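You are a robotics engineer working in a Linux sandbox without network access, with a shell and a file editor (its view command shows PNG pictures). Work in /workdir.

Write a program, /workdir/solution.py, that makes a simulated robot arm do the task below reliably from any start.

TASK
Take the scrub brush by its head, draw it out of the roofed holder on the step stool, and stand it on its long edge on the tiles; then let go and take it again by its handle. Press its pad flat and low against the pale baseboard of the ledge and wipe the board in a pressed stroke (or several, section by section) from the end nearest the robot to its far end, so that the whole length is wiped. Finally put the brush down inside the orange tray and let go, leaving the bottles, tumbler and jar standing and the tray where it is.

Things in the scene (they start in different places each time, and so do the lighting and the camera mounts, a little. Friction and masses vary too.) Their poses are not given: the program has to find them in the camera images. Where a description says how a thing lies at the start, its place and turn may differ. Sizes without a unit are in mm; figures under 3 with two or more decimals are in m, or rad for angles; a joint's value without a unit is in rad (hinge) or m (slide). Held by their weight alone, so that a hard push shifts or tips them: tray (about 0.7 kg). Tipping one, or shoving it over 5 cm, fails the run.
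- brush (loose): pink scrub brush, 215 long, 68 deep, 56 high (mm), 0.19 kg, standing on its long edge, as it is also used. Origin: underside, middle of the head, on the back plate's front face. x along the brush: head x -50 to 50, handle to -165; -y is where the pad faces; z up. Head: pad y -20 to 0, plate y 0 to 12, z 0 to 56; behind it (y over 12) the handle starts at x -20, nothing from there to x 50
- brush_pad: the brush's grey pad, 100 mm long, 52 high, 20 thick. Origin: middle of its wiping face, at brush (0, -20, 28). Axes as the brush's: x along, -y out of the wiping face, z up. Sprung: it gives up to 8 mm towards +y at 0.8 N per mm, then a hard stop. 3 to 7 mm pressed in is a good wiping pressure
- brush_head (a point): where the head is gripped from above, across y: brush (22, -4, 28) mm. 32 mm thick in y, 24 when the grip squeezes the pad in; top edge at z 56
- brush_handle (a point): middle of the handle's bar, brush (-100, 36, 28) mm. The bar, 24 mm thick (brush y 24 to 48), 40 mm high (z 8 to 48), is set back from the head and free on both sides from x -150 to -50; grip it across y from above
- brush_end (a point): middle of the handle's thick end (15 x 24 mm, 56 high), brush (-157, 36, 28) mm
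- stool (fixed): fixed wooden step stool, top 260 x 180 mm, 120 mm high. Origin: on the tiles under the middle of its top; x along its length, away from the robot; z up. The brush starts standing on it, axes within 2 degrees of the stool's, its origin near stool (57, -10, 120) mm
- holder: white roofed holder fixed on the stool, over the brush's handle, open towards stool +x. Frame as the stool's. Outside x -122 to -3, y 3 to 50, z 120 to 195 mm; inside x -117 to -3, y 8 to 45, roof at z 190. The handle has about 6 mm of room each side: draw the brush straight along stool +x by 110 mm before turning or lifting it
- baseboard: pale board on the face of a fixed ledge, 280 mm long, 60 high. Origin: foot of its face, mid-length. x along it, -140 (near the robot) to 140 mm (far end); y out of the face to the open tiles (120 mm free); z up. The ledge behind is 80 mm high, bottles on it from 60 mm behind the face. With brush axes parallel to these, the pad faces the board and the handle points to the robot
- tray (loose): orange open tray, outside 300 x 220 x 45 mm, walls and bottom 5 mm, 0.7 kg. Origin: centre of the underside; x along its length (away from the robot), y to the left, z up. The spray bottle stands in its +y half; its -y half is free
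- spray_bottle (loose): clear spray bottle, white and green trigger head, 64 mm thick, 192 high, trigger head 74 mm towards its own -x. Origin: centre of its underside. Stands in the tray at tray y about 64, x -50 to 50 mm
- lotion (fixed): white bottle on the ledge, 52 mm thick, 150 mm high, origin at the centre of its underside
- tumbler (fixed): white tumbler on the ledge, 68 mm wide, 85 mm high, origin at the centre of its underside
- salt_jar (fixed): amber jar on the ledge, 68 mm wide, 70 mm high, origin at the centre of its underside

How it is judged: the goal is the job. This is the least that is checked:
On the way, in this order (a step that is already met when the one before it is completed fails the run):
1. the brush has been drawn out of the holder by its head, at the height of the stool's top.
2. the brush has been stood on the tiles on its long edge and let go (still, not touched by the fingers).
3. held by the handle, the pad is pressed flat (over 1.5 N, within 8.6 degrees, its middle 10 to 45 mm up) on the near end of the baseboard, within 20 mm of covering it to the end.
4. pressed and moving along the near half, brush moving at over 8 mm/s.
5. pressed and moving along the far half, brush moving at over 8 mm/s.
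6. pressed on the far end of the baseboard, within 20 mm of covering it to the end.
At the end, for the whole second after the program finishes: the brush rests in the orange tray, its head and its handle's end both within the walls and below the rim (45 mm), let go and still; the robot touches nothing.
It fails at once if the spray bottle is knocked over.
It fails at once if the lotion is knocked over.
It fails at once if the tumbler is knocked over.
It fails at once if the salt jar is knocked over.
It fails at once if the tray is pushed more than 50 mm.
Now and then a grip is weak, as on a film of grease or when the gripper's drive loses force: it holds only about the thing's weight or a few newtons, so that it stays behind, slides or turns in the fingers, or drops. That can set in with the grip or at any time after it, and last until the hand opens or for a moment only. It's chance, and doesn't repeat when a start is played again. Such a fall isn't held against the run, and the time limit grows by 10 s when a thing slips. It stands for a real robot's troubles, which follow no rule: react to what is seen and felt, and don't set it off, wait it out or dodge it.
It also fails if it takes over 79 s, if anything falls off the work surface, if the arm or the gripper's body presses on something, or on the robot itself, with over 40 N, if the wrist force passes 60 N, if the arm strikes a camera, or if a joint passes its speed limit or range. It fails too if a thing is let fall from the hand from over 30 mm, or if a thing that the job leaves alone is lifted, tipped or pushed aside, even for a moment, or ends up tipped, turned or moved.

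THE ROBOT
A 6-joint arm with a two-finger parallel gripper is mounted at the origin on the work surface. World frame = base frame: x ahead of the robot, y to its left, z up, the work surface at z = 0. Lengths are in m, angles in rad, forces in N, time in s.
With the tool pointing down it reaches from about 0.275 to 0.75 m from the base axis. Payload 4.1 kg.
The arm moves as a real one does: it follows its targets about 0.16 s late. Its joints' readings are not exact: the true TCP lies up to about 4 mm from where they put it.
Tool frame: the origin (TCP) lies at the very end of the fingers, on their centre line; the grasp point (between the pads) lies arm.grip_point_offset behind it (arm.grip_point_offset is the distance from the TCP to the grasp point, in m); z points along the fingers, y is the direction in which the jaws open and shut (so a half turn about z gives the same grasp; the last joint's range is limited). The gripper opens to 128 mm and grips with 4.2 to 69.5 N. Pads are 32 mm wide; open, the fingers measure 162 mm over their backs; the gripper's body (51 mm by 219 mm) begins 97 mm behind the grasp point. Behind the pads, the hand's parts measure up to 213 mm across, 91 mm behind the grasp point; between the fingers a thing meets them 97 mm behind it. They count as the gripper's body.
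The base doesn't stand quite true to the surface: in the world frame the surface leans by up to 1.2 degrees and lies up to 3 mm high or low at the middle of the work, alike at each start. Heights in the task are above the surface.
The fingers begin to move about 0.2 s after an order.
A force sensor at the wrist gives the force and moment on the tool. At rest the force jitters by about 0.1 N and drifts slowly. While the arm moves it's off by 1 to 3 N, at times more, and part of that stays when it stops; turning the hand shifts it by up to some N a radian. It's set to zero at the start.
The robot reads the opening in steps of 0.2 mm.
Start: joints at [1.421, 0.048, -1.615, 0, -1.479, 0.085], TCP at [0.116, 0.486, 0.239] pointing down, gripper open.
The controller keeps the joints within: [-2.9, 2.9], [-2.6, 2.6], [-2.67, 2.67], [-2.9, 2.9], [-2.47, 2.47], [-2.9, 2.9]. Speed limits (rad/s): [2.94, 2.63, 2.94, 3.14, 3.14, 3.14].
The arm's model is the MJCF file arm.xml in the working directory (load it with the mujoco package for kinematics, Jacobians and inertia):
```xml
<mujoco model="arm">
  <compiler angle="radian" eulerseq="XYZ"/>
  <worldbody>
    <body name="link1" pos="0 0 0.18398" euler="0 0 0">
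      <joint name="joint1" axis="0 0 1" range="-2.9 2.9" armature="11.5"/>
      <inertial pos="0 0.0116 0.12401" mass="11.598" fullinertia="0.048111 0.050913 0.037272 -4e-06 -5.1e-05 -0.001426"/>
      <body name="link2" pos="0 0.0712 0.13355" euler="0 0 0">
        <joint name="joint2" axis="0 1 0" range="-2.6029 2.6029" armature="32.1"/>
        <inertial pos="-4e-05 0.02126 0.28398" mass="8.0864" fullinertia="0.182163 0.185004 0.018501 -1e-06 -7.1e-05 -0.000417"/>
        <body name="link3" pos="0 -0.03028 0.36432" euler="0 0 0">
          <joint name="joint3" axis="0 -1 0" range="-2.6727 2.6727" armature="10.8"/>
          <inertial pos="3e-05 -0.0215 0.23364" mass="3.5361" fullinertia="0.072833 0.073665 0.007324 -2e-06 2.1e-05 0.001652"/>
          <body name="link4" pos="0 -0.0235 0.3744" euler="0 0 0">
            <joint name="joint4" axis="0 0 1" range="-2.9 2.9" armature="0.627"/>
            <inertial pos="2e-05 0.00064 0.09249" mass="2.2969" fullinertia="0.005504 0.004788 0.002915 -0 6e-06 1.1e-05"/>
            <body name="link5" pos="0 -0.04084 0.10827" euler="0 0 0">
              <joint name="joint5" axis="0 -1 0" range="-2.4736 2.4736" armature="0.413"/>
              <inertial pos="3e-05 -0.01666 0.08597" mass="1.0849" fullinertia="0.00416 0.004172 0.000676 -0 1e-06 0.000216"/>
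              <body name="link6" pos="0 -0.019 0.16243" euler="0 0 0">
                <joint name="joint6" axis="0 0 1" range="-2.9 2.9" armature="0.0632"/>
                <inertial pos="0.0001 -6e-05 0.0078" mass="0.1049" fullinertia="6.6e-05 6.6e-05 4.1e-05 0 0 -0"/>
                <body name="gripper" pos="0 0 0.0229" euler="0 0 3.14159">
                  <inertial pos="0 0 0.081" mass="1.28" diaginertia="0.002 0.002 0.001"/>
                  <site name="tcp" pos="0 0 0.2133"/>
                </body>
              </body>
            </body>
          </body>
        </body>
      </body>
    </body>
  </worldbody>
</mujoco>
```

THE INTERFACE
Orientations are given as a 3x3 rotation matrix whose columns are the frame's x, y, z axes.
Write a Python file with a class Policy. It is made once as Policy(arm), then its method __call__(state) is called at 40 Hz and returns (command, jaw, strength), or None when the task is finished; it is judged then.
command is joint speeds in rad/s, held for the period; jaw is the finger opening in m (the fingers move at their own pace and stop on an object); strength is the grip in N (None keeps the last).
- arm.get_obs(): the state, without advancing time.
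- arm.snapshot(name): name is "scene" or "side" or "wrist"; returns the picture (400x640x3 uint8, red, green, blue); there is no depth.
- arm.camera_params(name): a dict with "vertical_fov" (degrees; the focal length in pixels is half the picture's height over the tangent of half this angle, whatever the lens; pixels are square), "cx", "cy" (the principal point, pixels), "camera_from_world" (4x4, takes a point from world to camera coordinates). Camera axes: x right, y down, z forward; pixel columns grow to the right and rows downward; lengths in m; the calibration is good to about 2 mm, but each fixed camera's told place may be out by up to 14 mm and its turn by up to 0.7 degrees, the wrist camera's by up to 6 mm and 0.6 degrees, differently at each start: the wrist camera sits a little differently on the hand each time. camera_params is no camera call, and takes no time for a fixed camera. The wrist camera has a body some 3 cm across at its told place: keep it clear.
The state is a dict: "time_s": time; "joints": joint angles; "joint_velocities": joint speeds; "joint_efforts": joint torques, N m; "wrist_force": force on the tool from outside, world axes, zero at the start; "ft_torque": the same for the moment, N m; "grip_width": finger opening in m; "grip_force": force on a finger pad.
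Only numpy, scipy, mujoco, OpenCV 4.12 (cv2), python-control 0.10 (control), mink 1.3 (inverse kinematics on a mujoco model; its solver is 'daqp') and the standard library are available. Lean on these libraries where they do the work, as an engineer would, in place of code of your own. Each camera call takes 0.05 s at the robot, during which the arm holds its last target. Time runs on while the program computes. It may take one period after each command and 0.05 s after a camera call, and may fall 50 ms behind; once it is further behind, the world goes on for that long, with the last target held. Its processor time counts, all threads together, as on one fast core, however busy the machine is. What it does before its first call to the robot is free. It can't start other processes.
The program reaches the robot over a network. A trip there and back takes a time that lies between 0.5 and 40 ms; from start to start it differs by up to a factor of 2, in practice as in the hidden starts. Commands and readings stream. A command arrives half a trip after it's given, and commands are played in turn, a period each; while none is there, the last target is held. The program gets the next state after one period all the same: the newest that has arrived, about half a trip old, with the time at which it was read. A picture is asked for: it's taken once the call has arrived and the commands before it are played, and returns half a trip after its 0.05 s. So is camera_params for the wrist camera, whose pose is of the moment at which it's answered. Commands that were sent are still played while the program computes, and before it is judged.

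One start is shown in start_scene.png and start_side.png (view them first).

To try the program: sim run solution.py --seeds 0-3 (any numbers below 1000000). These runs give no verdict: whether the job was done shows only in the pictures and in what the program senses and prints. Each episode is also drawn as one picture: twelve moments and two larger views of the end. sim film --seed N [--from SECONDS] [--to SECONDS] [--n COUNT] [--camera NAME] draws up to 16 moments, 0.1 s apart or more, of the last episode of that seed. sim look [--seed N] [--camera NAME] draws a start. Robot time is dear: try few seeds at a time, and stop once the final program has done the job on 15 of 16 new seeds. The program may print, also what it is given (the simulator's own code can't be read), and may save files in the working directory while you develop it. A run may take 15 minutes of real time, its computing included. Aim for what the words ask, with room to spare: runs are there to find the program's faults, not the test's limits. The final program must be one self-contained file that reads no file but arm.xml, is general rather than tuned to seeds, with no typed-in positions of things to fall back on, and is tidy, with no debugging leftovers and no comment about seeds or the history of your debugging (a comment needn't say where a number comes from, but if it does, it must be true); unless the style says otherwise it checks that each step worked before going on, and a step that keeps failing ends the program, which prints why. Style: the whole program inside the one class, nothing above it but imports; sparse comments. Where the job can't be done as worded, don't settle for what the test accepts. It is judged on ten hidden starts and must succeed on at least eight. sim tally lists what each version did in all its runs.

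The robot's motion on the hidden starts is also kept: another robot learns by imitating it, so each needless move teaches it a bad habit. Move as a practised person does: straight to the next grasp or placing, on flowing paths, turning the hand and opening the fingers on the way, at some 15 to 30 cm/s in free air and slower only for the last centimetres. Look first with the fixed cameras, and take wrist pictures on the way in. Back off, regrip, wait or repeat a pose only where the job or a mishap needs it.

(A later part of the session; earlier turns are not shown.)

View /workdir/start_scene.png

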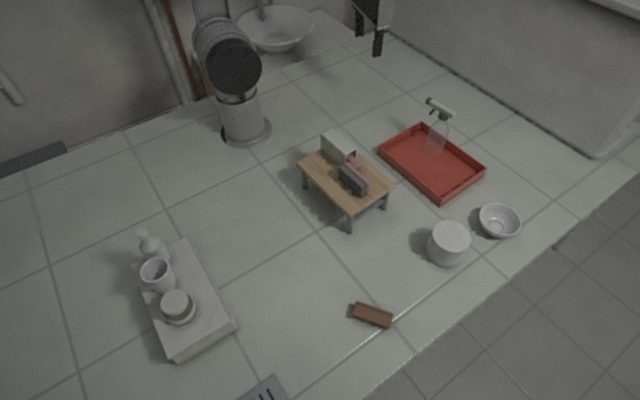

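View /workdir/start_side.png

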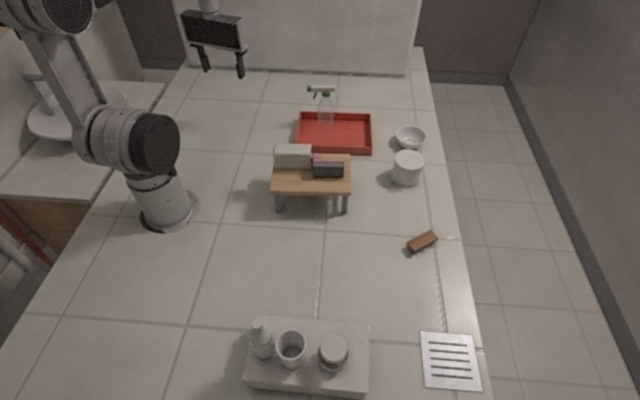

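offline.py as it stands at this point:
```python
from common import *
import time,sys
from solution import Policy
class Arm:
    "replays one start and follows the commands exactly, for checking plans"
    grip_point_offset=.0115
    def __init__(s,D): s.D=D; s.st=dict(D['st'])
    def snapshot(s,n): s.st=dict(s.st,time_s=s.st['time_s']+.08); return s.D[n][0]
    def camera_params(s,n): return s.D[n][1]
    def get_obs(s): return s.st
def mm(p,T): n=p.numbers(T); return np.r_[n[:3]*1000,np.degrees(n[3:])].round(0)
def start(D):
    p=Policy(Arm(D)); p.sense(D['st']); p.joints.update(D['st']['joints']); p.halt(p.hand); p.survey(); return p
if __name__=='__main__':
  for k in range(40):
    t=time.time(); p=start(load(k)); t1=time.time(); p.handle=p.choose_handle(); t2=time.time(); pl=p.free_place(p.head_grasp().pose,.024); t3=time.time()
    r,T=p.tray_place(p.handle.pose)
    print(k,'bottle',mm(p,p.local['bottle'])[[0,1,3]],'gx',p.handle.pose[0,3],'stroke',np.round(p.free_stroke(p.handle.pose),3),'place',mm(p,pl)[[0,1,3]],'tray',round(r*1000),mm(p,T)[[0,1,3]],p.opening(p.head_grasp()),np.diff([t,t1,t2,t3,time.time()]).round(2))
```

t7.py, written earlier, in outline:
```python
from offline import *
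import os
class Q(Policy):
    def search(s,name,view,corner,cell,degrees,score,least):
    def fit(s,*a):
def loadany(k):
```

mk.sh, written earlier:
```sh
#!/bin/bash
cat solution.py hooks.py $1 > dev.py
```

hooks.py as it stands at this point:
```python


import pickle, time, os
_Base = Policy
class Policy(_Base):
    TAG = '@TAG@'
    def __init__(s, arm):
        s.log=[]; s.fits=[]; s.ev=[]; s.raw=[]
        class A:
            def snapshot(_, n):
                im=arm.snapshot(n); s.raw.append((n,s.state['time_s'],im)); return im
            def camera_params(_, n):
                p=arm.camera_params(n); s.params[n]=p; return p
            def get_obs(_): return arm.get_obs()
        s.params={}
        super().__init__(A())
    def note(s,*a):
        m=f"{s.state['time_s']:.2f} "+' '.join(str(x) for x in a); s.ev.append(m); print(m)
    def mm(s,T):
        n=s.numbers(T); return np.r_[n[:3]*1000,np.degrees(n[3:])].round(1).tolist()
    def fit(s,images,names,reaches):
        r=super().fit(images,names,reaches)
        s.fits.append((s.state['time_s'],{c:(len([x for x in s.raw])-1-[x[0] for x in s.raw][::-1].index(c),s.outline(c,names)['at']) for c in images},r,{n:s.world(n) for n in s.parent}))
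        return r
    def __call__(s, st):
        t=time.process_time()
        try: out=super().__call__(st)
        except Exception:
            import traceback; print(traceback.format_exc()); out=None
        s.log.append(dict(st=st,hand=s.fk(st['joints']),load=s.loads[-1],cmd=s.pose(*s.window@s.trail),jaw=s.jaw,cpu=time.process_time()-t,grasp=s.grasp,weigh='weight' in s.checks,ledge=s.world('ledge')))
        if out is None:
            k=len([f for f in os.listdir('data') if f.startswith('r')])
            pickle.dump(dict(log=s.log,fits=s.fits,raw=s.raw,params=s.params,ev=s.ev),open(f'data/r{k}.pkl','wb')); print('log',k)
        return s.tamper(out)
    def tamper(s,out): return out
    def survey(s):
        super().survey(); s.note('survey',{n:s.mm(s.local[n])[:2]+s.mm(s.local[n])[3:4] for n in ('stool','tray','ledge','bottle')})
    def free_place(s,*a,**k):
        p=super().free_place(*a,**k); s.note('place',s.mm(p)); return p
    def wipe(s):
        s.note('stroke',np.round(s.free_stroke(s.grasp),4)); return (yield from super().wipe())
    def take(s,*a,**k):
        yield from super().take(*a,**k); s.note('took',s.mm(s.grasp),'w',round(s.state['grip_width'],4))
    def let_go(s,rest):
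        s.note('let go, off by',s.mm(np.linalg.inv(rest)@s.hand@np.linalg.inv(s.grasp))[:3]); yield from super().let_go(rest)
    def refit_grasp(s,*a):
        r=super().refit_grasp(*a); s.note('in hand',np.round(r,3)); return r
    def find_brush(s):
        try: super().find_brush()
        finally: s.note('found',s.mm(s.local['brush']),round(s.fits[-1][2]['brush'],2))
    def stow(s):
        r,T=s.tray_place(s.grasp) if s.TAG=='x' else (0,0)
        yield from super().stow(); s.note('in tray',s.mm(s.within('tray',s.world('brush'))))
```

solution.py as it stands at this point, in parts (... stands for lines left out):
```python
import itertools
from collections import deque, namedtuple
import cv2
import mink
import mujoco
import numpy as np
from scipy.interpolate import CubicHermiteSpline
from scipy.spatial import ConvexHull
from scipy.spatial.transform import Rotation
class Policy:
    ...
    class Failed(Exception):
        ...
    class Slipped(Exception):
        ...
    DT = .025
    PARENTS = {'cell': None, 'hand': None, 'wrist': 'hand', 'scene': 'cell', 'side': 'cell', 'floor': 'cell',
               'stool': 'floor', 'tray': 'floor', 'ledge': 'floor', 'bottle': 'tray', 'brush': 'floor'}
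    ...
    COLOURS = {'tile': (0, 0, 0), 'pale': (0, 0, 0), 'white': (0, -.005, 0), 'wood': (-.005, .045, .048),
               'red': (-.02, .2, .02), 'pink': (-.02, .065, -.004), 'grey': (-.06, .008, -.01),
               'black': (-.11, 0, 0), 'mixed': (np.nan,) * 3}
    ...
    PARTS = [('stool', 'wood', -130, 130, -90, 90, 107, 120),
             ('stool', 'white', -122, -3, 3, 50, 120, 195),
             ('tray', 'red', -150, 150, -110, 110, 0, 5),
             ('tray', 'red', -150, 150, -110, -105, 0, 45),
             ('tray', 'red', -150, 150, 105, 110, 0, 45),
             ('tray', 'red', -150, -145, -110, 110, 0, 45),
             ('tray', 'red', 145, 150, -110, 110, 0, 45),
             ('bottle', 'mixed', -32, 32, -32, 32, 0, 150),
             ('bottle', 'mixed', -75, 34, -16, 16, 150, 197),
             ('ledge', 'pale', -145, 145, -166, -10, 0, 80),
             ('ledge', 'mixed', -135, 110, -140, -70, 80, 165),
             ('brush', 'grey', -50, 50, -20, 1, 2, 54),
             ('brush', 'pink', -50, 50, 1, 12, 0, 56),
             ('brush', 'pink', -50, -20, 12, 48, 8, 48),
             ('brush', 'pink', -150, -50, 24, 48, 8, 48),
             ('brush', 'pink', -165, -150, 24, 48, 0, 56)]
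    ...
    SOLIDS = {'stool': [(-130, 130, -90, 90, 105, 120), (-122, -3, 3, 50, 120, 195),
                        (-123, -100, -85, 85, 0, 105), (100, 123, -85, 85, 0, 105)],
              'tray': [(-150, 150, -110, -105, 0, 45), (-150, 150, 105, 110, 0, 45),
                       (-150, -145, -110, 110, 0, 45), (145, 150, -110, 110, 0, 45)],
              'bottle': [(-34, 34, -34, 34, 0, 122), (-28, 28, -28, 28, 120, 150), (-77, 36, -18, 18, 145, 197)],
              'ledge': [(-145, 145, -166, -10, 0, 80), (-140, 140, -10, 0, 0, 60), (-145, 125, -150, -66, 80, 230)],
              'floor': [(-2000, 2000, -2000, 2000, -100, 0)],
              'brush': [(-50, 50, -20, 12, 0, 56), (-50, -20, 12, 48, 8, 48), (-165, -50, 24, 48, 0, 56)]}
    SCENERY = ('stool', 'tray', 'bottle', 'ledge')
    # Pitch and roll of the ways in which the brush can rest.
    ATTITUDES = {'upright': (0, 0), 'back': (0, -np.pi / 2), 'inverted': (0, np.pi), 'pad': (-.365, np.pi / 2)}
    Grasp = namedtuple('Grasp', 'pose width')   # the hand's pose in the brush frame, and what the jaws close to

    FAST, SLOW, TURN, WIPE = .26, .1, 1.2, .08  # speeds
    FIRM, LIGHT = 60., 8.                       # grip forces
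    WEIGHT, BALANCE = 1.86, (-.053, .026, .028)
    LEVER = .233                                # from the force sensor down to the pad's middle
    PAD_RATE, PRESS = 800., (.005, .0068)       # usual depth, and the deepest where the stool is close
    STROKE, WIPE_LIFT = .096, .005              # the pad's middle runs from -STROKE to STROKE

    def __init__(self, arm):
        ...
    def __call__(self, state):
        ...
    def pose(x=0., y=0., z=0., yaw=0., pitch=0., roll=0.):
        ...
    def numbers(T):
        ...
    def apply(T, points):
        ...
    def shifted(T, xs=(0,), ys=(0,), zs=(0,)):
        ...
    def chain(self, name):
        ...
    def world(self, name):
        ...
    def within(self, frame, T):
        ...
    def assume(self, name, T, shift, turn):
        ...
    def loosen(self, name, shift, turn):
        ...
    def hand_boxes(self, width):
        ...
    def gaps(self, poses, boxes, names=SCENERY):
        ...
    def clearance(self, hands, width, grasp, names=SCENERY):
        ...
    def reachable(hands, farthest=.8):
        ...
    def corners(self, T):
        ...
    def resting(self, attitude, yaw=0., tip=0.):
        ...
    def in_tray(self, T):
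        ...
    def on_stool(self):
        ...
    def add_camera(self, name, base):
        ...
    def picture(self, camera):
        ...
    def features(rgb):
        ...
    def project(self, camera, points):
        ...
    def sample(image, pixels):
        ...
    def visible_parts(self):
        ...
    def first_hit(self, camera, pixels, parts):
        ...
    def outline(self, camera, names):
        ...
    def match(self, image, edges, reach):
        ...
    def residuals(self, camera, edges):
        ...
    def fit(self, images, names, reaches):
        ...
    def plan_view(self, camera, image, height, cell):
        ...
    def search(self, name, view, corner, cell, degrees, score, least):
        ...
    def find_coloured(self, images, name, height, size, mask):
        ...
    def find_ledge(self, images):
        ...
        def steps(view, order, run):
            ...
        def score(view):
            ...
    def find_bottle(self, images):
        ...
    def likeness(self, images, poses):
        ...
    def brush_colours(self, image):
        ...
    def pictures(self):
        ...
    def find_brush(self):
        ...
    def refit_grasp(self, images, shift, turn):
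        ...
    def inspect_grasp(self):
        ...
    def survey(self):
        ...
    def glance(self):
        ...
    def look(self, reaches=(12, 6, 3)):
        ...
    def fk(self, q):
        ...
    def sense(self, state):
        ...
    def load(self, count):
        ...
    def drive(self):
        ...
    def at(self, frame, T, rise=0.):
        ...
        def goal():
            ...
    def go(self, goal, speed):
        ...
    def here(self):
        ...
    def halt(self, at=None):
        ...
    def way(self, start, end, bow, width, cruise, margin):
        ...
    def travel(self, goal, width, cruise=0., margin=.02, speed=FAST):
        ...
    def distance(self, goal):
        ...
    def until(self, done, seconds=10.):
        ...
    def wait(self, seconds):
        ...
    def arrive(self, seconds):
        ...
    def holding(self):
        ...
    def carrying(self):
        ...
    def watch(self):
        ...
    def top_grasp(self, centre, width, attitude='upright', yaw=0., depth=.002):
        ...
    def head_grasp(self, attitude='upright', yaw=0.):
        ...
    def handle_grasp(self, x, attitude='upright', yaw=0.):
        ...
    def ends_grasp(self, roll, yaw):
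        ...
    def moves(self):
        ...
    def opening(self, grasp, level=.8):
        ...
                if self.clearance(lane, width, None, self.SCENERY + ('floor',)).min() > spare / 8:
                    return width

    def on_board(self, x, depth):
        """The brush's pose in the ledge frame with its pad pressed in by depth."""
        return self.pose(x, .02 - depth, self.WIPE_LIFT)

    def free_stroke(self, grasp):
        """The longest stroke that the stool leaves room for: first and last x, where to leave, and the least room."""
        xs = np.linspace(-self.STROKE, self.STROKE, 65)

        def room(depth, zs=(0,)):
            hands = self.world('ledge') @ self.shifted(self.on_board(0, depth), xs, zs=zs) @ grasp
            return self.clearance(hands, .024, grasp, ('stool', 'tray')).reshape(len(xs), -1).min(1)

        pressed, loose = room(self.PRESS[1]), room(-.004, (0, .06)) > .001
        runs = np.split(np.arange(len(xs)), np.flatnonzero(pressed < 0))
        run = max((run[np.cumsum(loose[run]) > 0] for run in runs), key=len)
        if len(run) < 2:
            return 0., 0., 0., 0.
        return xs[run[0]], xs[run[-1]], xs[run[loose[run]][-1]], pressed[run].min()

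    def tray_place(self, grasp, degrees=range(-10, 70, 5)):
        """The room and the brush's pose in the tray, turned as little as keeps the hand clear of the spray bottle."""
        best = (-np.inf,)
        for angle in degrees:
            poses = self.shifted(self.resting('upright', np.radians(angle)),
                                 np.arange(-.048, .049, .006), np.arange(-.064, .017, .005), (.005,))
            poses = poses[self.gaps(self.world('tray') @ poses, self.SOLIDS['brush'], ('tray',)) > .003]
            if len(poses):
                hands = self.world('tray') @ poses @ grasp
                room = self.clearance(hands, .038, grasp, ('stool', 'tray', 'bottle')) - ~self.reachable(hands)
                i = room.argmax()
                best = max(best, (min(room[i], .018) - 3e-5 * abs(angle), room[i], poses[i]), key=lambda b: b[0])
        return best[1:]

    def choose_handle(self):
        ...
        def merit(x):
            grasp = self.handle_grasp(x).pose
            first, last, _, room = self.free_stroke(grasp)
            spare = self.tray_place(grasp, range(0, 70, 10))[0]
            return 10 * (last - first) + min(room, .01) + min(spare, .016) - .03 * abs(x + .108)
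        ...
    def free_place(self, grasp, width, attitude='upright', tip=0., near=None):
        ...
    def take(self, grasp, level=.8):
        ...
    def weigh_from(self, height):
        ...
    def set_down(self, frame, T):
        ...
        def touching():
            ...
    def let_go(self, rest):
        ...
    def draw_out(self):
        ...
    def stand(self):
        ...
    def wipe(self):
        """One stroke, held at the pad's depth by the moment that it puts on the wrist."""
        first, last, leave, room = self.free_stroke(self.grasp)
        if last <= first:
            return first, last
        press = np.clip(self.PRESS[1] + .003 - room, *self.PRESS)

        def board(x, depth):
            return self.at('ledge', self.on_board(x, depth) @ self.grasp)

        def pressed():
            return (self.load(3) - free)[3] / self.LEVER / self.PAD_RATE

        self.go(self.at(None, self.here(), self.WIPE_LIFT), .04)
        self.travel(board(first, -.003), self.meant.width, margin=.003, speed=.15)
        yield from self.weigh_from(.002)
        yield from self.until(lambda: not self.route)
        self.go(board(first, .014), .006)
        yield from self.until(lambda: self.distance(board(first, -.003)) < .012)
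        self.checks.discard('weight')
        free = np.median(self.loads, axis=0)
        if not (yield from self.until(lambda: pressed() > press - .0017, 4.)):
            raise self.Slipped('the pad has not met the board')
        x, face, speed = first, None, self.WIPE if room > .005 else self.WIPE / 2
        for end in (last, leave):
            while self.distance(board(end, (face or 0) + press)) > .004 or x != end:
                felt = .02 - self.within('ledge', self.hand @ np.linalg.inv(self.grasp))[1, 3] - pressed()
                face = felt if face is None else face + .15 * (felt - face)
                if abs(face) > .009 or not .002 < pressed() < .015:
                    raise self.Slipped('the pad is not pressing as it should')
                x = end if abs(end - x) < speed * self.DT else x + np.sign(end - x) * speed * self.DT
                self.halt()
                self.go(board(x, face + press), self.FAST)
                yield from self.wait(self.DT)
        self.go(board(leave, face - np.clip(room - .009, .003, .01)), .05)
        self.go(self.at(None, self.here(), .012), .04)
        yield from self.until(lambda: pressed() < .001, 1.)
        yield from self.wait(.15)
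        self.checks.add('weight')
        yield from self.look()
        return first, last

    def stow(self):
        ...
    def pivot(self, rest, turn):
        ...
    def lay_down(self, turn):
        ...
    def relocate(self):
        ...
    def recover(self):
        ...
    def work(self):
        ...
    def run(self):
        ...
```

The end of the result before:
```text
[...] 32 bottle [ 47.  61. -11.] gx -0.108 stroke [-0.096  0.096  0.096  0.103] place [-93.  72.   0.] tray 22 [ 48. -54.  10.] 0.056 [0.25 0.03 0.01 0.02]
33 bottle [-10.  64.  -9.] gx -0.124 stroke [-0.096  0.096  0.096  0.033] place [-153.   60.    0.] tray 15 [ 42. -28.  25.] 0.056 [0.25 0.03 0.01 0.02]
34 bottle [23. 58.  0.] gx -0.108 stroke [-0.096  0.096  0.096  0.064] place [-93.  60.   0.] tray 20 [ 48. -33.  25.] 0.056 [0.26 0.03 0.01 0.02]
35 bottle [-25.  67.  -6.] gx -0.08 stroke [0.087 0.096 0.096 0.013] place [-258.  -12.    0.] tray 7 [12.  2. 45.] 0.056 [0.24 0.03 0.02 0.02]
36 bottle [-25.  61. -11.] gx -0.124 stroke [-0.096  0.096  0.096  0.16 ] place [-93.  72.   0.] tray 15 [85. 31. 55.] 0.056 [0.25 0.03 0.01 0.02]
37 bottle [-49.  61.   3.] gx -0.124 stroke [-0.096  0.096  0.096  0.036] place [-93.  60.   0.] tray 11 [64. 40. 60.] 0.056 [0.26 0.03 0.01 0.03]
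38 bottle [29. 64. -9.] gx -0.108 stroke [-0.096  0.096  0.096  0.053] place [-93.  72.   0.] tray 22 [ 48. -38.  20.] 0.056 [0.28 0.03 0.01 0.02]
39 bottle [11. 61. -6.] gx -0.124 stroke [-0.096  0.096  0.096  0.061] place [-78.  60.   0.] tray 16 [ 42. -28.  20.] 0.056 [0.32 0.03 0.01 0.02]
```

```bash
cd /workdir; cat > ed.py <<'E'
class Ed:
    def __init__(s,f='solution.py'): s.f=f; s.s=open(f).read()
    def sub(s,old,new):
        assert s.s.count(old)==1,(s.s.count(old),old); s.s=s.s.replace(old,new)
    def span(s,a,b,new):
        i=s.s.index(a); j=s.s.index(b,i) if b else len(s.s); s.s=s.s[:i]+new+s.s[j:]
    def save(s): open(s.f,'w').write(s.s)
E
python - <<'E'
from ed import Ed
e=Ed()
e.span("    def free_stroke","    def tray_place",'''    def free_stroke(self, grasp):
        """The longest stroke that the stool leaves room for, with the places to come down and go up."""
        xs = np.linspace(-2.5 * self.STROKE, self.STROKE, 113)

        def room(depth, rise=0.):
            hands = self.world('ledge') @ self.shifted(self.on_board(0, depth), xs, zs=(rise,)) @ grasp
            return self.clearance(hands, .024, grasp, ('stool', 'tray'))

        pressed, loose = room(self.PRESS[1]), room(-.003) > .001
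        shafts = np.flatnonzero(loose & (room(-.003, .06) > .003))
        best = self.Stroke(0., 0., 0., 0., 0.)
        for run in np.split(np.arange(len(xs)), np.flatnonzero((pressed < 0) | (xs < -self.STROKE - .001)) + 1):
            run = run[:-1] if run.size and pressed[run[-1]] < 0 else run
            starts = [(j, i) for i in run for j in shafts[shafts <= i][-1:] if loose[j:i + 1].all()]
            ends = np.intersect1d(run, shafts)
            if starts and ends.size and xs[run[-1]] - xs[starts[0][1]] > best.last - best.first:
                enter, first = starts[0]
                best = self.Stroke(*xs[[enter, first, run[-1], ends[-1]]], pressed[first:run[-1] + 1].min())
        return best

''')
e.sub("""        for run in np.split(np.arange(len(xs)), np.flatnonzero((pressed < 0) | (xs < -self.STROKE - .001)) + 1):
            run = run[:-1] if run.size and pressed[run[-1]] < 0 else run
""","""        free = np.flatnonzero((pressed > 0) & (xs > -self.STROKE - .001))
        for run in np.split(free, np.flatnonzero(np.diff(free) > 1) + 1):
""")
e.sub("what the jaws close to\n","what the jaws close to\n    Stroke = namedtuple('Stroke', 'enter first last leave room')\n")
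e.sub("first, last, _, room = self.free_stroke(grasp)","_, first, last, _, room = self.free_stroke(grasp)")
e.sub("first, last, leave, room = self.free_stroke(self.grasp)","enter, first, last, leave, room = self.free_stroke(self.grasp)")
e.sub("self.travel(board(first, -.003), self.meant.width, margin=.003, speed=.15)","self.travel(board(enter, -.003), self.meant.width, margin=.003, speed=.15)\n        self.go(board(first, -.003), .15)")
e.save()
E
OMP_NUM_THREADS=1 python offline.py | egrep '^(0|7|10|14|35) '; ./mk.sh; sim run dev.py --seeds 14,22,12; python stats.py 6 7 8
```

```text
0 bottle [-10.  64.   3.] gx -0.124 stroke [0. 0. 0. 0. 0.] place [-228.  -12.    0.] tray 17 [ 41. -18.  30.] 0.056 [0.25 0.03 0.01 0.02]
7 bottle [-34.  61.   0.] gx -0.124 stroke [-0.096 -0.096  0.096  0.096  0.013] place [-90.  48.  23.] tray 11 [ 34. -13.  35.] 0.056 [0.26 0.04 0.01 0.02]
10 bottle [-19.  64.  -6.] gx -0.124 stroke [-0.096 -0.096  0.003 -0.057  0.   ] place [-273. -132.    0.] tray 14 [ 41. -18.  30.] 0.056 [0.26 0.03 0.02 0.02]
14 bottle [-49.  61.  -9.] gx -0.08 stroke [0.003 0.003 0.096 0.096 0.013] place [-213.   24.    0.] tray 9 [ 83. -64. -10.] 0.056 [0.21 0.03 0.01 0.02]
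35 bottle [-25.  67.  -6.] gx -0.08 stroke [0.09  0.09  0.096 0.096 0.013] place [-258.  -12.    0.] tray 7 [12.  2. 45.] 0.056 [0.27 0.03 0.02 0.02]
seed 14: ran (26.76 s, 0.54 s of it while the program computed)
  peaks (forces smoothed over 0.04 s; joint_speed as a share of its limit): {'wrist_N': 17.78, 'joint_speed': 0.3}
  printed:
    0.26 survey {'stool': [530.9, -37.3, 12.3], 'tray': [565.6, 405.1, 3.2], 'ledge': [580.7, -245.5, -7.0], 'bottle': [-49.0, 61.0, -8.6]}
    4.68 took [20.7, 0.0, 26.6, 0.0, -0.1, 0.0] w 0.0229
    5.86 place [-213.0, 24.0, 0.0, 0.0, -0.0, 0.0]
    9.56 let go, off by [0.9, -0.3, 0.9]
    12.04 took [-78.4, 36.0, 27.3, 0.0, -0.2, 0.0] w 0.0238
    12.04 stroke [0.012  0.012  0.096  0.096  0.0141]
    18.75 in hand [ 0.667  0.003 -0.001 -0.045]
    21.88 in hand [ 0.783  0.001  0.001 -0.012]
    23.86 let go, off by [0.7, 0.5, -0.6]
    25.39 in tray [84.2, -62.4, 4.9, -9.8, 0.0, 0.0]
    Stopped: the stool stands too close to the board, and only x = -38 to 146 mm was wiped.
    log 8
seed 22: ran (25.49 s, 0.54 s of it while the program computed)
  peaks (forces smoothed over 0.04 s; joint_speed as a share of its limit): {'wrist_N': 14.01, 'joint_speed': 0.56}
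  printed:
    0.29 survey {'stool': [581.7, 35.9, 4.4], 'tray': [529.0, 378.9, 2.6], 'ledge': [566.4, -258.8, -7.9], 'bottle': [-7.0, 64.0, 2.9]}
    4.76 took [20.5, 0.0, 26.6, 0.0, -0.1, 0.0] w 0.0229
    5.93 place [-78.0, 60.0, 0.0, 0.0, -0.0, 0.0]
    9.46 let go, off by [0.9, -0.2, 0.3]
    12.11 took [-122.4, 36.0, 27.2, 0.0, -0.2, 0.0] w 0.0238
    12.11 stroke [-0.096  -0.096   0.096   0.096   0.0163]
    17.90 in hand [0.714 0.001 0.003 0.016]
    20.83 in hand [ 0.982 -0.     0.003  0.009]
    22.58 let go, off by [0.9, 0.0, 1.1]
    24.12 in tray [42.6, -16.1, 4.9, 29.9, 0.0, 0.1]
    Done.
    log 7
seed 12: ran (24.06 s, 0.53 s of it while the program computed)
  peaks (forces smoothed over 0.04 s; joint_speed as a share of its limit): {'wrist_N': 13.71, 'joint_speed': 0.28}
  printed:
    0.29 survey {'stool': [446.9, 126.1, -11.2], 'tray': [534.0, 369.2, -7.2], 'ledge': [565.5, -238.6, 0.9], 'bottle': [44.0, 61.0, -5.7]}
    4.15 took [20.6, 0.0, 26.7, 0.0, -0.1, 0.0] w 0.0229
    5.35 place [-93.0, 72.0, 0.0, 0.0, -0.0, 0.0]
    8.20 let go, off by [0.9, 0.0, 1.1]
    10.78 took [-106.5, 36.0, 27.2, 0.0, -0.2, 0.0] w 0.0238
    10.78 stroke [-0.096  -0.096   0.096   0.096   0.0908]
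    16.37 in hand [ 0.632 -0.     0.003  0.002]
    19.15 in hand [ 0.827 -0.001  0.    -0.001]
    21.15 let go, off by [0.8, 0.5, -0.7]
    22.69 in tray [50.6, -32.9, 5.2, 15.7, 0.0, 0.0]
    Done.
    log 6
seed 12 drawn, picture: /workdir/pics/film_50_12.png
seed 14 drawn, picture: /workdir/pics/film_50_14.png
seed 22 drawn, picture: /workdir/pics/film_50_22.png
3 run
r6 W 2.10 com x -0.056 y 0.028 0.024 dev 0.045 0.038 | x -95..97 press 5.1..5.9 z 5.2..6.2 face 0.2 0.7 v0 5.7 Mz/F 0.066+-0.106 My 0.31..0.38
     2.4:st1.00,tr1.00,le0.00,br0.96 3.2:st0.95,tr1.00,le0.00,br0.96 9.8:st0.00,tr0.00,le1.00,br0.77 16.4:st0.00,tr0.00,le1.00 16.4:br0.63 19.1:st1.00,tr1.00,le0.00 19.1:br0.83 22.7:st1.00,tr1.00,le0.00,br0.63
r7 W 2.02 com x -0.055 y 0.027 0.027 dev 0.032 0.031 | x -95..97 press 5.0..5.8 z 5.1..6.3 face 1.4 1.5 v0 5.9 Mz/F 0.109+-0.122 My 0.37..0.47
     3.0:st0.98,tr0.86,le0.00,br0.85 3.8:st0.97,tr0.94,le1.00,br0.93 11.1:st1.00,tr0.00,le1.00,br0.73 17.9:st0.00,tr0.00,le1.00 17.9:br0.71 20.8:st0.64,tr0.76,le0.00 20.8:br0.98 24.1:st0.73,tr1.00,le0.00,br0.75
r8 W 2.10 com x -0.055 y 0.028 0.026 dev 0.039 0.030 | x 13..97 press 5.0..5.9 z 4.9..6.5 face 1.8 2.3 v0 5.8 Mz/F 0.032+-0.078 My 0.23..0.29
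     2.9:st0.98,tr1.00,le0.40,br0.87 3.7:st0.94,tr1.00,le1.00,br0.86 11.0:st0.91,tr0.00,le1.00,br0.74 18.8:st0.80,tr0.00,le1.00 18.8:br0.67 21.9:st0.00,tr0.55,le0.00 21.9:br0.78 25.4:st0.00,tr0.64,le0.00,br0.45
```

```bash
cd /workdir; cat > t11.py <<'E'
from offline import *
import matplotlib; matplotlib.use('Agg'); import matplotlib.pyplot as P
f,a=P.subplots(2,4,figsize=(20,9))
for j,k in enumerate((14,35,10,0)):
    p=start(load(k))
    if k==14:
        W=pickle.load(open('data/r8.pkl','rb'))['fits'][5][3]; p.local['stool']=np.linalg.inv(W['floor'])@W['stool']; p.local['ledge']=np.linalg.inv(W['floor'])@W['ledge']
    S=p.within('ledge',p.world('stool')); c=p.apply(S,[(-.13,-.09,0),(.13,-.09,0),(.13,.09,0),(-.13,.09,0),(-.13,-.09,0)])*1000
    a[0,j].plot(*c[:,:2].T); a[0,j].plot([-140,140],[0,0],'k'); a[0,j].plot(*(p.apply(S,[(-.112,-.074,0),(.112,-.074,0)])*1000)[:,:2].T,'o',ms=14); a[0,j].set_aspect(1); a[0,j].grid(); a[0,j].set_title(f'{k} {c[:2,:2].round()}')
    xs=np.linspace(-.24,.1,113); B=p.world('ledge')@p.shifted(p.on_board(0,.0068),xs)
    a[1,j].plot(xs*1000,p.gaps(B,p.SOLIDS['brush'],('stool',))*1000,'k')
    for gx in(-.07,-.1,-.124,-.134): a[1,j].plot(xs*1000,p.gaps(B@p.handle_grasp(gx).pose,p.hand_boxes(.024),('stool',))*1000)
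    a[1,j].grid(); a[1,j].set_ylim(-25,20)
P.tight_layout();P.savefig('m1.png',dpi=80)
E
python t11.py
```

View /workdir/m1.png

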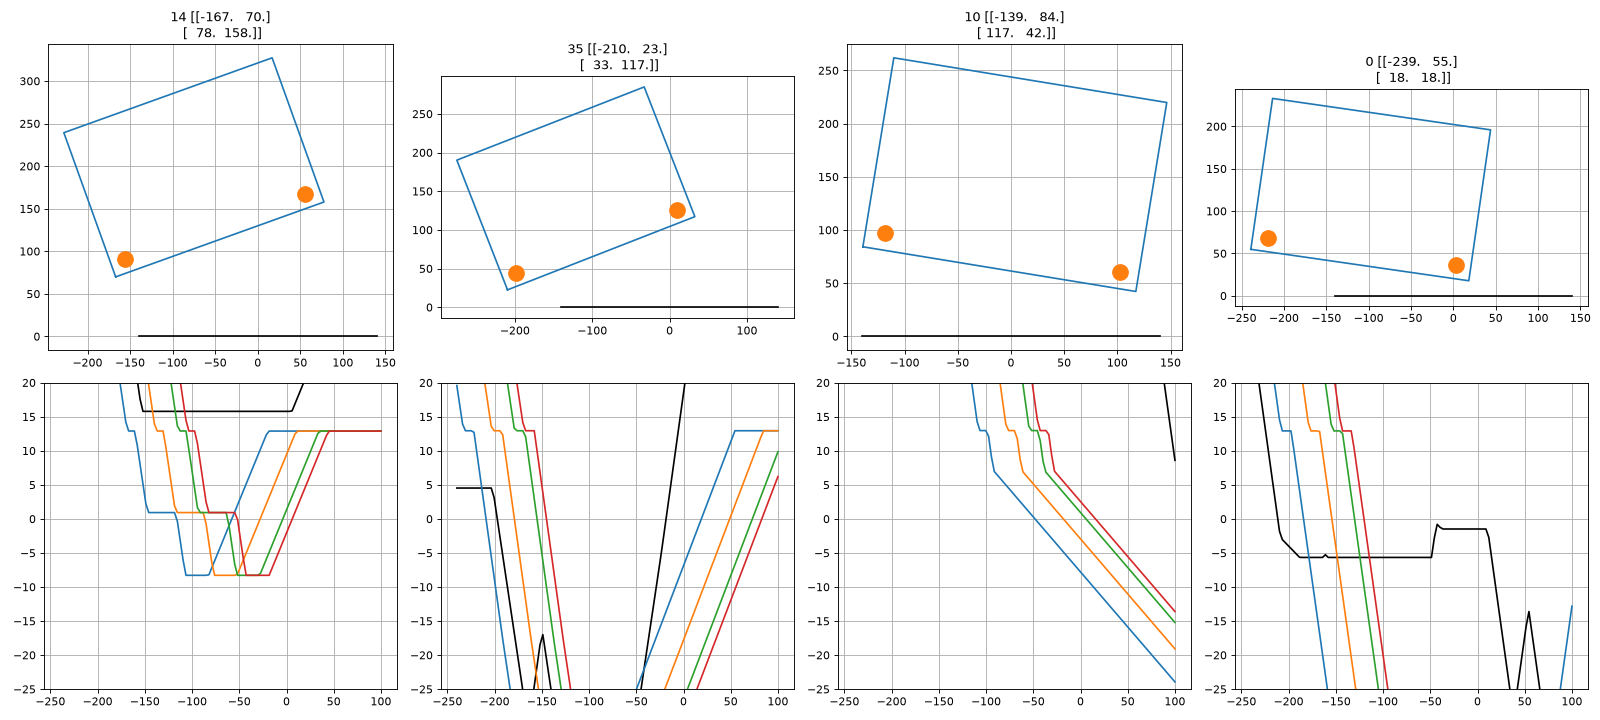

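```bash
cd /workdir; cat > t12.py <<'E'
from offline import *
A=np.array([np.r_[mm(p,p.local['stool'])[[0,1,3]],mm(p,p.local['ledge'])[[0,1,3]]] for p in (start(load(k)) for k in range(40))]); print(A.min(0),A.max(0),A.mean(0),A.std(0))
p=Policy(None); rng=np.random.default_rng(0); p.local['tray']=p.pose(.5,.7)
xs=np.linspace(-.096,.096,65); C=dict(full=0,near=0,sect=0,regrip=0,none=0); N=0
while N<3000:
    p.local['stool']=p.pose(rng.uniform(.445,.585),rng.uniform(-.095,.16),0,rng.uniform(-.33,.3)); p.local['ledge']=p.pose(rng.uniform(.5,.62),rng.uniform(-.35,-.21),0,rng.uniform(-.15,.15))
    if p.gaps(p.local['stool'][None],[(-130,130,-90,90,0,120)],('ledge',))[0]<.012: continue
    N+=1; B=p.world('ledge')@p.shifted(p.on_board(0,.0068),xs)
    F=[p.clearance(B@p.handle_grasp(g).pose,.024,p.handle_grasp(g).pose,('stool',))>0 for g in(-.07,-.08,-.108,-.124,-.132)]
    cov=lambda f:f[0] and f[-1] and np.diff(xs[f]).max()<.1
    C['full' if any(f.all() for f in F) else 'near' if any(f[abs(xs)<.075].all() for f in F) else 'sect' if any(cov(f) for f in F) else 'regrip' if cov(np.any(F,0)) else 'none']+=1
print({k:v/N for k,v in C.items()})
E
OMP_NUM_THREADS=1 python t12.py
```

```text
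[ 447.  -91.  -17.  499. -348.   -9.] [ 608.  160.   15.  620. -210.    8.] [ 511.      32.625   -4.3    564.2   -267.825   -0.675] [39.1759 68.7378  9.3467 27.9206 35.327   4.6227]
{'full': 0.9416666666666667, 'near': 0.005333333333333333, 'sect': 0.005333333333333333, 'regrip': 0.0023333333333333335, 'none': 0.04533333333333334}
```

```bash
cd /workdir; cat > inj.sh <<'E'
#!/bin/bash
# usage: inj.sh seed kind grasp(head|handle) delay
cat solution.py hooks.py > dev.py
cat >> dev.py <<EOF
    t0=None; over=False
    def tamper(s,out):
        kind,which,delay='$2','$3',$4
        if out is None or s.over: return out
        t=s.state['time_s']
        if s.t0 is None and s.grasp is not None and (s.meant is s.handle)==(which=='handle'): s.t0=t+delay
        if s.t0 is None or t<s.t0: return out
        if kind=='weak':
            if out[1]>0: s.over=True; return out
            return out[0],out[1],4.2
        if t>s.t0+{'drop':.5,'blip':.07}[kind]: s.over=True; return out
        return out[0],{'drop':.04,'blip':.026}[kind],out[2]
EOF
sim run dev.py --seeds $1 | grep -v survey
E
chmod +x inj.sh; ./inj.sh 3 weak head 0; ./inj.sh 5 weak head 2.3; ./inj.sh 6 weak handle 3.5
```

```text
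seed 3: ran (6.72 s, 0.42 s of it while the program computed)
  peaks (forces smoothed over 0.04 s; joint_speed as a share of its limit): {'wrist_N': 1.76, 'joint_speed': 0.23}
  printed:
    4.47 took [20.6, 0.0, 26.7, 0.0, -0.1, 0.0] w 0.0227
    At 4.5 s the grip has gone weak.
    5.34 in hand [ 0.194 -0.06  -0.037  1.07 ]
    Traceback (most recent call last):
      File "/workdir/dev.py", line 1119, in __call__
        try: out=super().__call__(st)
                 ~~~~~~~~~~~~~~~~^^^^
      File "/workdir/dev.py", line 97, in __call__
        if next(self.job, 'done') == 'done':
           ~~~~^^^^^^^^^^^^^^^^^^
      File "/workdir/dev.py", line 1079, in run
        yield from self.recover()
      File "/workdir/dev.py", line 1036, in recover
        yield from self.lay_down(turn)
      File "/workdir/dev.py", line 990, in lay_down
        self.drawn, hands = False, self.pivot(rest, turn)
                                   ~~~~~~~~~~^^^^^^^^^^^^
      File "/workdir/dev.py", line 971, in pivot
        upright, pads = rest @ self.meant.pose, self.grasp @ self.pose(z=self.arm.grip_point_offset)
                                                                         ^^^^^^^^^^^^^^^^^^^^^^^^^^
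    AttributeError: 'A' object has no attribute 'grip_point_offset'
    
    log 9
seed 3 drawn, picture: /workdir/pics/film_51_3.png
1 run
seed 5: ran (9.22 s, 0.5 s of it while the program computed)
  peaks (forces smoothed over 0.04 s; joint_speed as a share of its limit): {'wrist_N': 7.57, 'joint_speed': 0.41}
  printed:
    4.62 took [20.6, 0.0, 26.7, 0.0, -0.1, 0.0] w 0.0231
    5.83 place [-108.0, 60.0, 0.0, 0.0, -0.0, 0.0]
    At 7.0 s the grip has gone weak.
    7.80 in hand [ 0.654 -0.009  0.012  1.485]
    Traceback (most recent call last):
      File "/workdir/dev.py", line 1119, in __call__
        try: out=super().__call__(st)
                 ~~~~~~~~~~~~~~~~^^^^
      File "/workdir/dev.py", line 97, in __call__
        if next(self.job, 'done') == 'done':
           ~~~~^^^^^^^^^^^^^^^^^^
      File "/workdir/dev.py", line 1079, in run
        yield from self.recover()
      File "/workdir/dev.py", line 1036, in recover
        yield from self.lay_down(turn)
      File "/workdir/dev.py", line 1001, in lay_down
        and self.gaps(self.pivot(T, turn), self.hand_boxes(self.meant.width + .014)).min() > .002]
                      ~~~~~~~~~~^^^^^^^^^
      File "/workdir/dev.py", line 971, in pivot
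        upright, pads = rest @ self.meant.pose, self.grasp @ self.pose(z=self.arm.grip_point_offset)
                                                                         ^^^^^^^^^^^^^^^^^^^^^^^^^^
    AttributeError: 'A' object has no attribute 'grip_point_offset'
    
    log 10
seed 5 drawn, picture: /workdir/pics/film_52_5.png
1 run
seed 6: ran (17.79 s, 0.49 s of it while the program computed)
  peaks (forces smoothed over 0.04 s; joint_speed as a share of its limit): {'wrist_N': 5.16, 'joint_speed': 0.3}
  printed:
    4.83 took [20.6, 0.0, 26.7, 0.0, -0.1, 0.0] w 0.0229
    5.98 place [-108.0, 60.0, 0.0, 0.0, -0.0, 0.0]
    9.16 let go, off by [0.7, -0.7, 1.1]
    11.74 took [-106.8, 36.0, 27.2, 0.0, -0.1, 0.0] w 0.0238
    11.74 stroke [-0.096  -0.096   0.096   0.096   0.0141]
    At 15.3 s the grip has gone weak.
    16.37 in hand [ 0.852 -0.001  0.004  0.014]
    Traceback (most recent call last):
      File "/workdir/dev.py", line 1119, in __call__
        try: out=super().__call__(st)
                 ~~~~~~~~~~~~~~~~^^^^
      File "/workdir/dev.py", line 97, in __call__
        if next(self.job, 'done') == 'done':
           ~~~~^^^^^^^^^^^^^^^^^^
      File "/workdir/dev.py", line 1079, in run
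        yield from self.recover()
      File "/workdir/dev.py", line 1036, in recover
        yield from self.lay_down(turn)
      File "/workdir/dev.py", line 1001, in lay_down
        and self.gaps(self.pivot(T, turn), self.hand_boxes(self.meant.width + .014)).min() > .002]
                      ~~~~~~~~~~^^^^^^^^^
      File "/workdir/dev.py", line 971, in pivot
        upright, pads = rest @ self.meant.pose, self.grasp @ self.pose(z=self.arm.grip_point_offset)
                                                                         ^^^^^^^^^^^^^^^^^^^^^^^^^^
    AttributeError: 'A' object has no attribute 'grip_point_offset'
    
    log 11
seed 6 drawn, picture: /workdir/pics/film_53_6.png
1 run
```

```bash
cd /workdir; sed -i 's/        class A:/        class A:\n            grip_point_offset=arm.grip_point_offset/' hooks.py; wc -l solution.py; cat > t13.py <<'E'
from offline import *
from t7 import loadany
def replay(k,j):
    R=pickle.load(open(f'data/r{k}.pkl','rb')); p=start(loadany(f'r{k}')); tt,d,r,W=R['fits'][j]
    l=[l for l in R['log'] if l['st']['time_s']<=tt-.3][-1]; p.state=l['st']; p.grasp=l['grasp']; p.hand=l['hand']
    p.parent['brush']='hand' if l['grasp'] is not None else 'floor'
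    for n in p.parent: p.local[n]=np.linalg.inv(W[p.parent[n]])@W[n] if p.parent[n] else W[n]
    raw={c:R['raw'][d[c][0]][2] for c in d}
    class A(Arm):
        def snapshot(s,n): s.st=dict(s.st,time_s=s.st['time_s']+.08); return raw[n]
    p.arm=A({'st':l['st']}); p.cov=p.cov*.2
    return p,raw
def show(p,raw,extra=True):
    out=[]
    for c,im in raw.items():
        im=im.copy(); m=p.brush_colours(p.picture(c)); o=p.outline(c,['brush'])['at']
        M=np.uint8(np.clip(np.dstack([m[...,0],m[...,1],m[...,1]])*255,0,255))
        if c!='wrist':
            u=np.clip(p.project(c,p.world('brush')[:3,3]),(100,100),(540,300)).astype(int); cut=lambda x:cv2.resize(x[u[1]-100:u[1]+100,u[0]-100:u[0]+100],None,fx=2,fy=2); o=(o-u+100.25)*2
        else: cut=lambda x:np.ascontiguousarray(x[:,120:520]); o=o-(120,0)
        im,M=cut(im),cut(M)
        for a in o: cv2.circle(im,tuple(np.int32(a+.5)),1,(0,255,255),-1)
        out.append(np.hstack([im,M]) if extra else im)
    return np.hstack(out)
if __name__=='__main__':
    I=[]
    for k in sys.argv[1:]:
        k,j=(k+':-1').split(':')[:2]; p,raw=replay(k,int(j))
        if p.grasp is not None:
            p.meant=p.head_grasp() if p.grasp[1,3]<.01 else p.handle_grasp(p.grasp[0,3]); t=time.time(); print(k,p.inspect_grasp(),time.time()-t)
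        else:
            t=time.time()
            try: p.find_brush()
            except Exception as e: print(e)
            print(k,mm(p,p.local['brush']),time.time()-t)
        I.append(show(p,raw))
    cv2.imwrite('m1.png',cv2.resize(np.vstack(I),None,fx=.8,fy=.8,interpolation=cv2.INTER_AREA)[...,::-1])
E
OMP_NUM_THREADS=1 python t13.py 9 10 11
```

View /workdir/m1.png

```text
1092 solution.py
9 (np.float64(0.07032304376001049), np.float64(1.0759403480660579)) 0.06128358840942383
10 (np.float64(0.014587011006054808), np.float64(1.4787668934685703)) 0.06326508522033691
11 (np.float64(0.006717637204302877), np.float64(0.0363231035365035)) 0.05954766273498535
```

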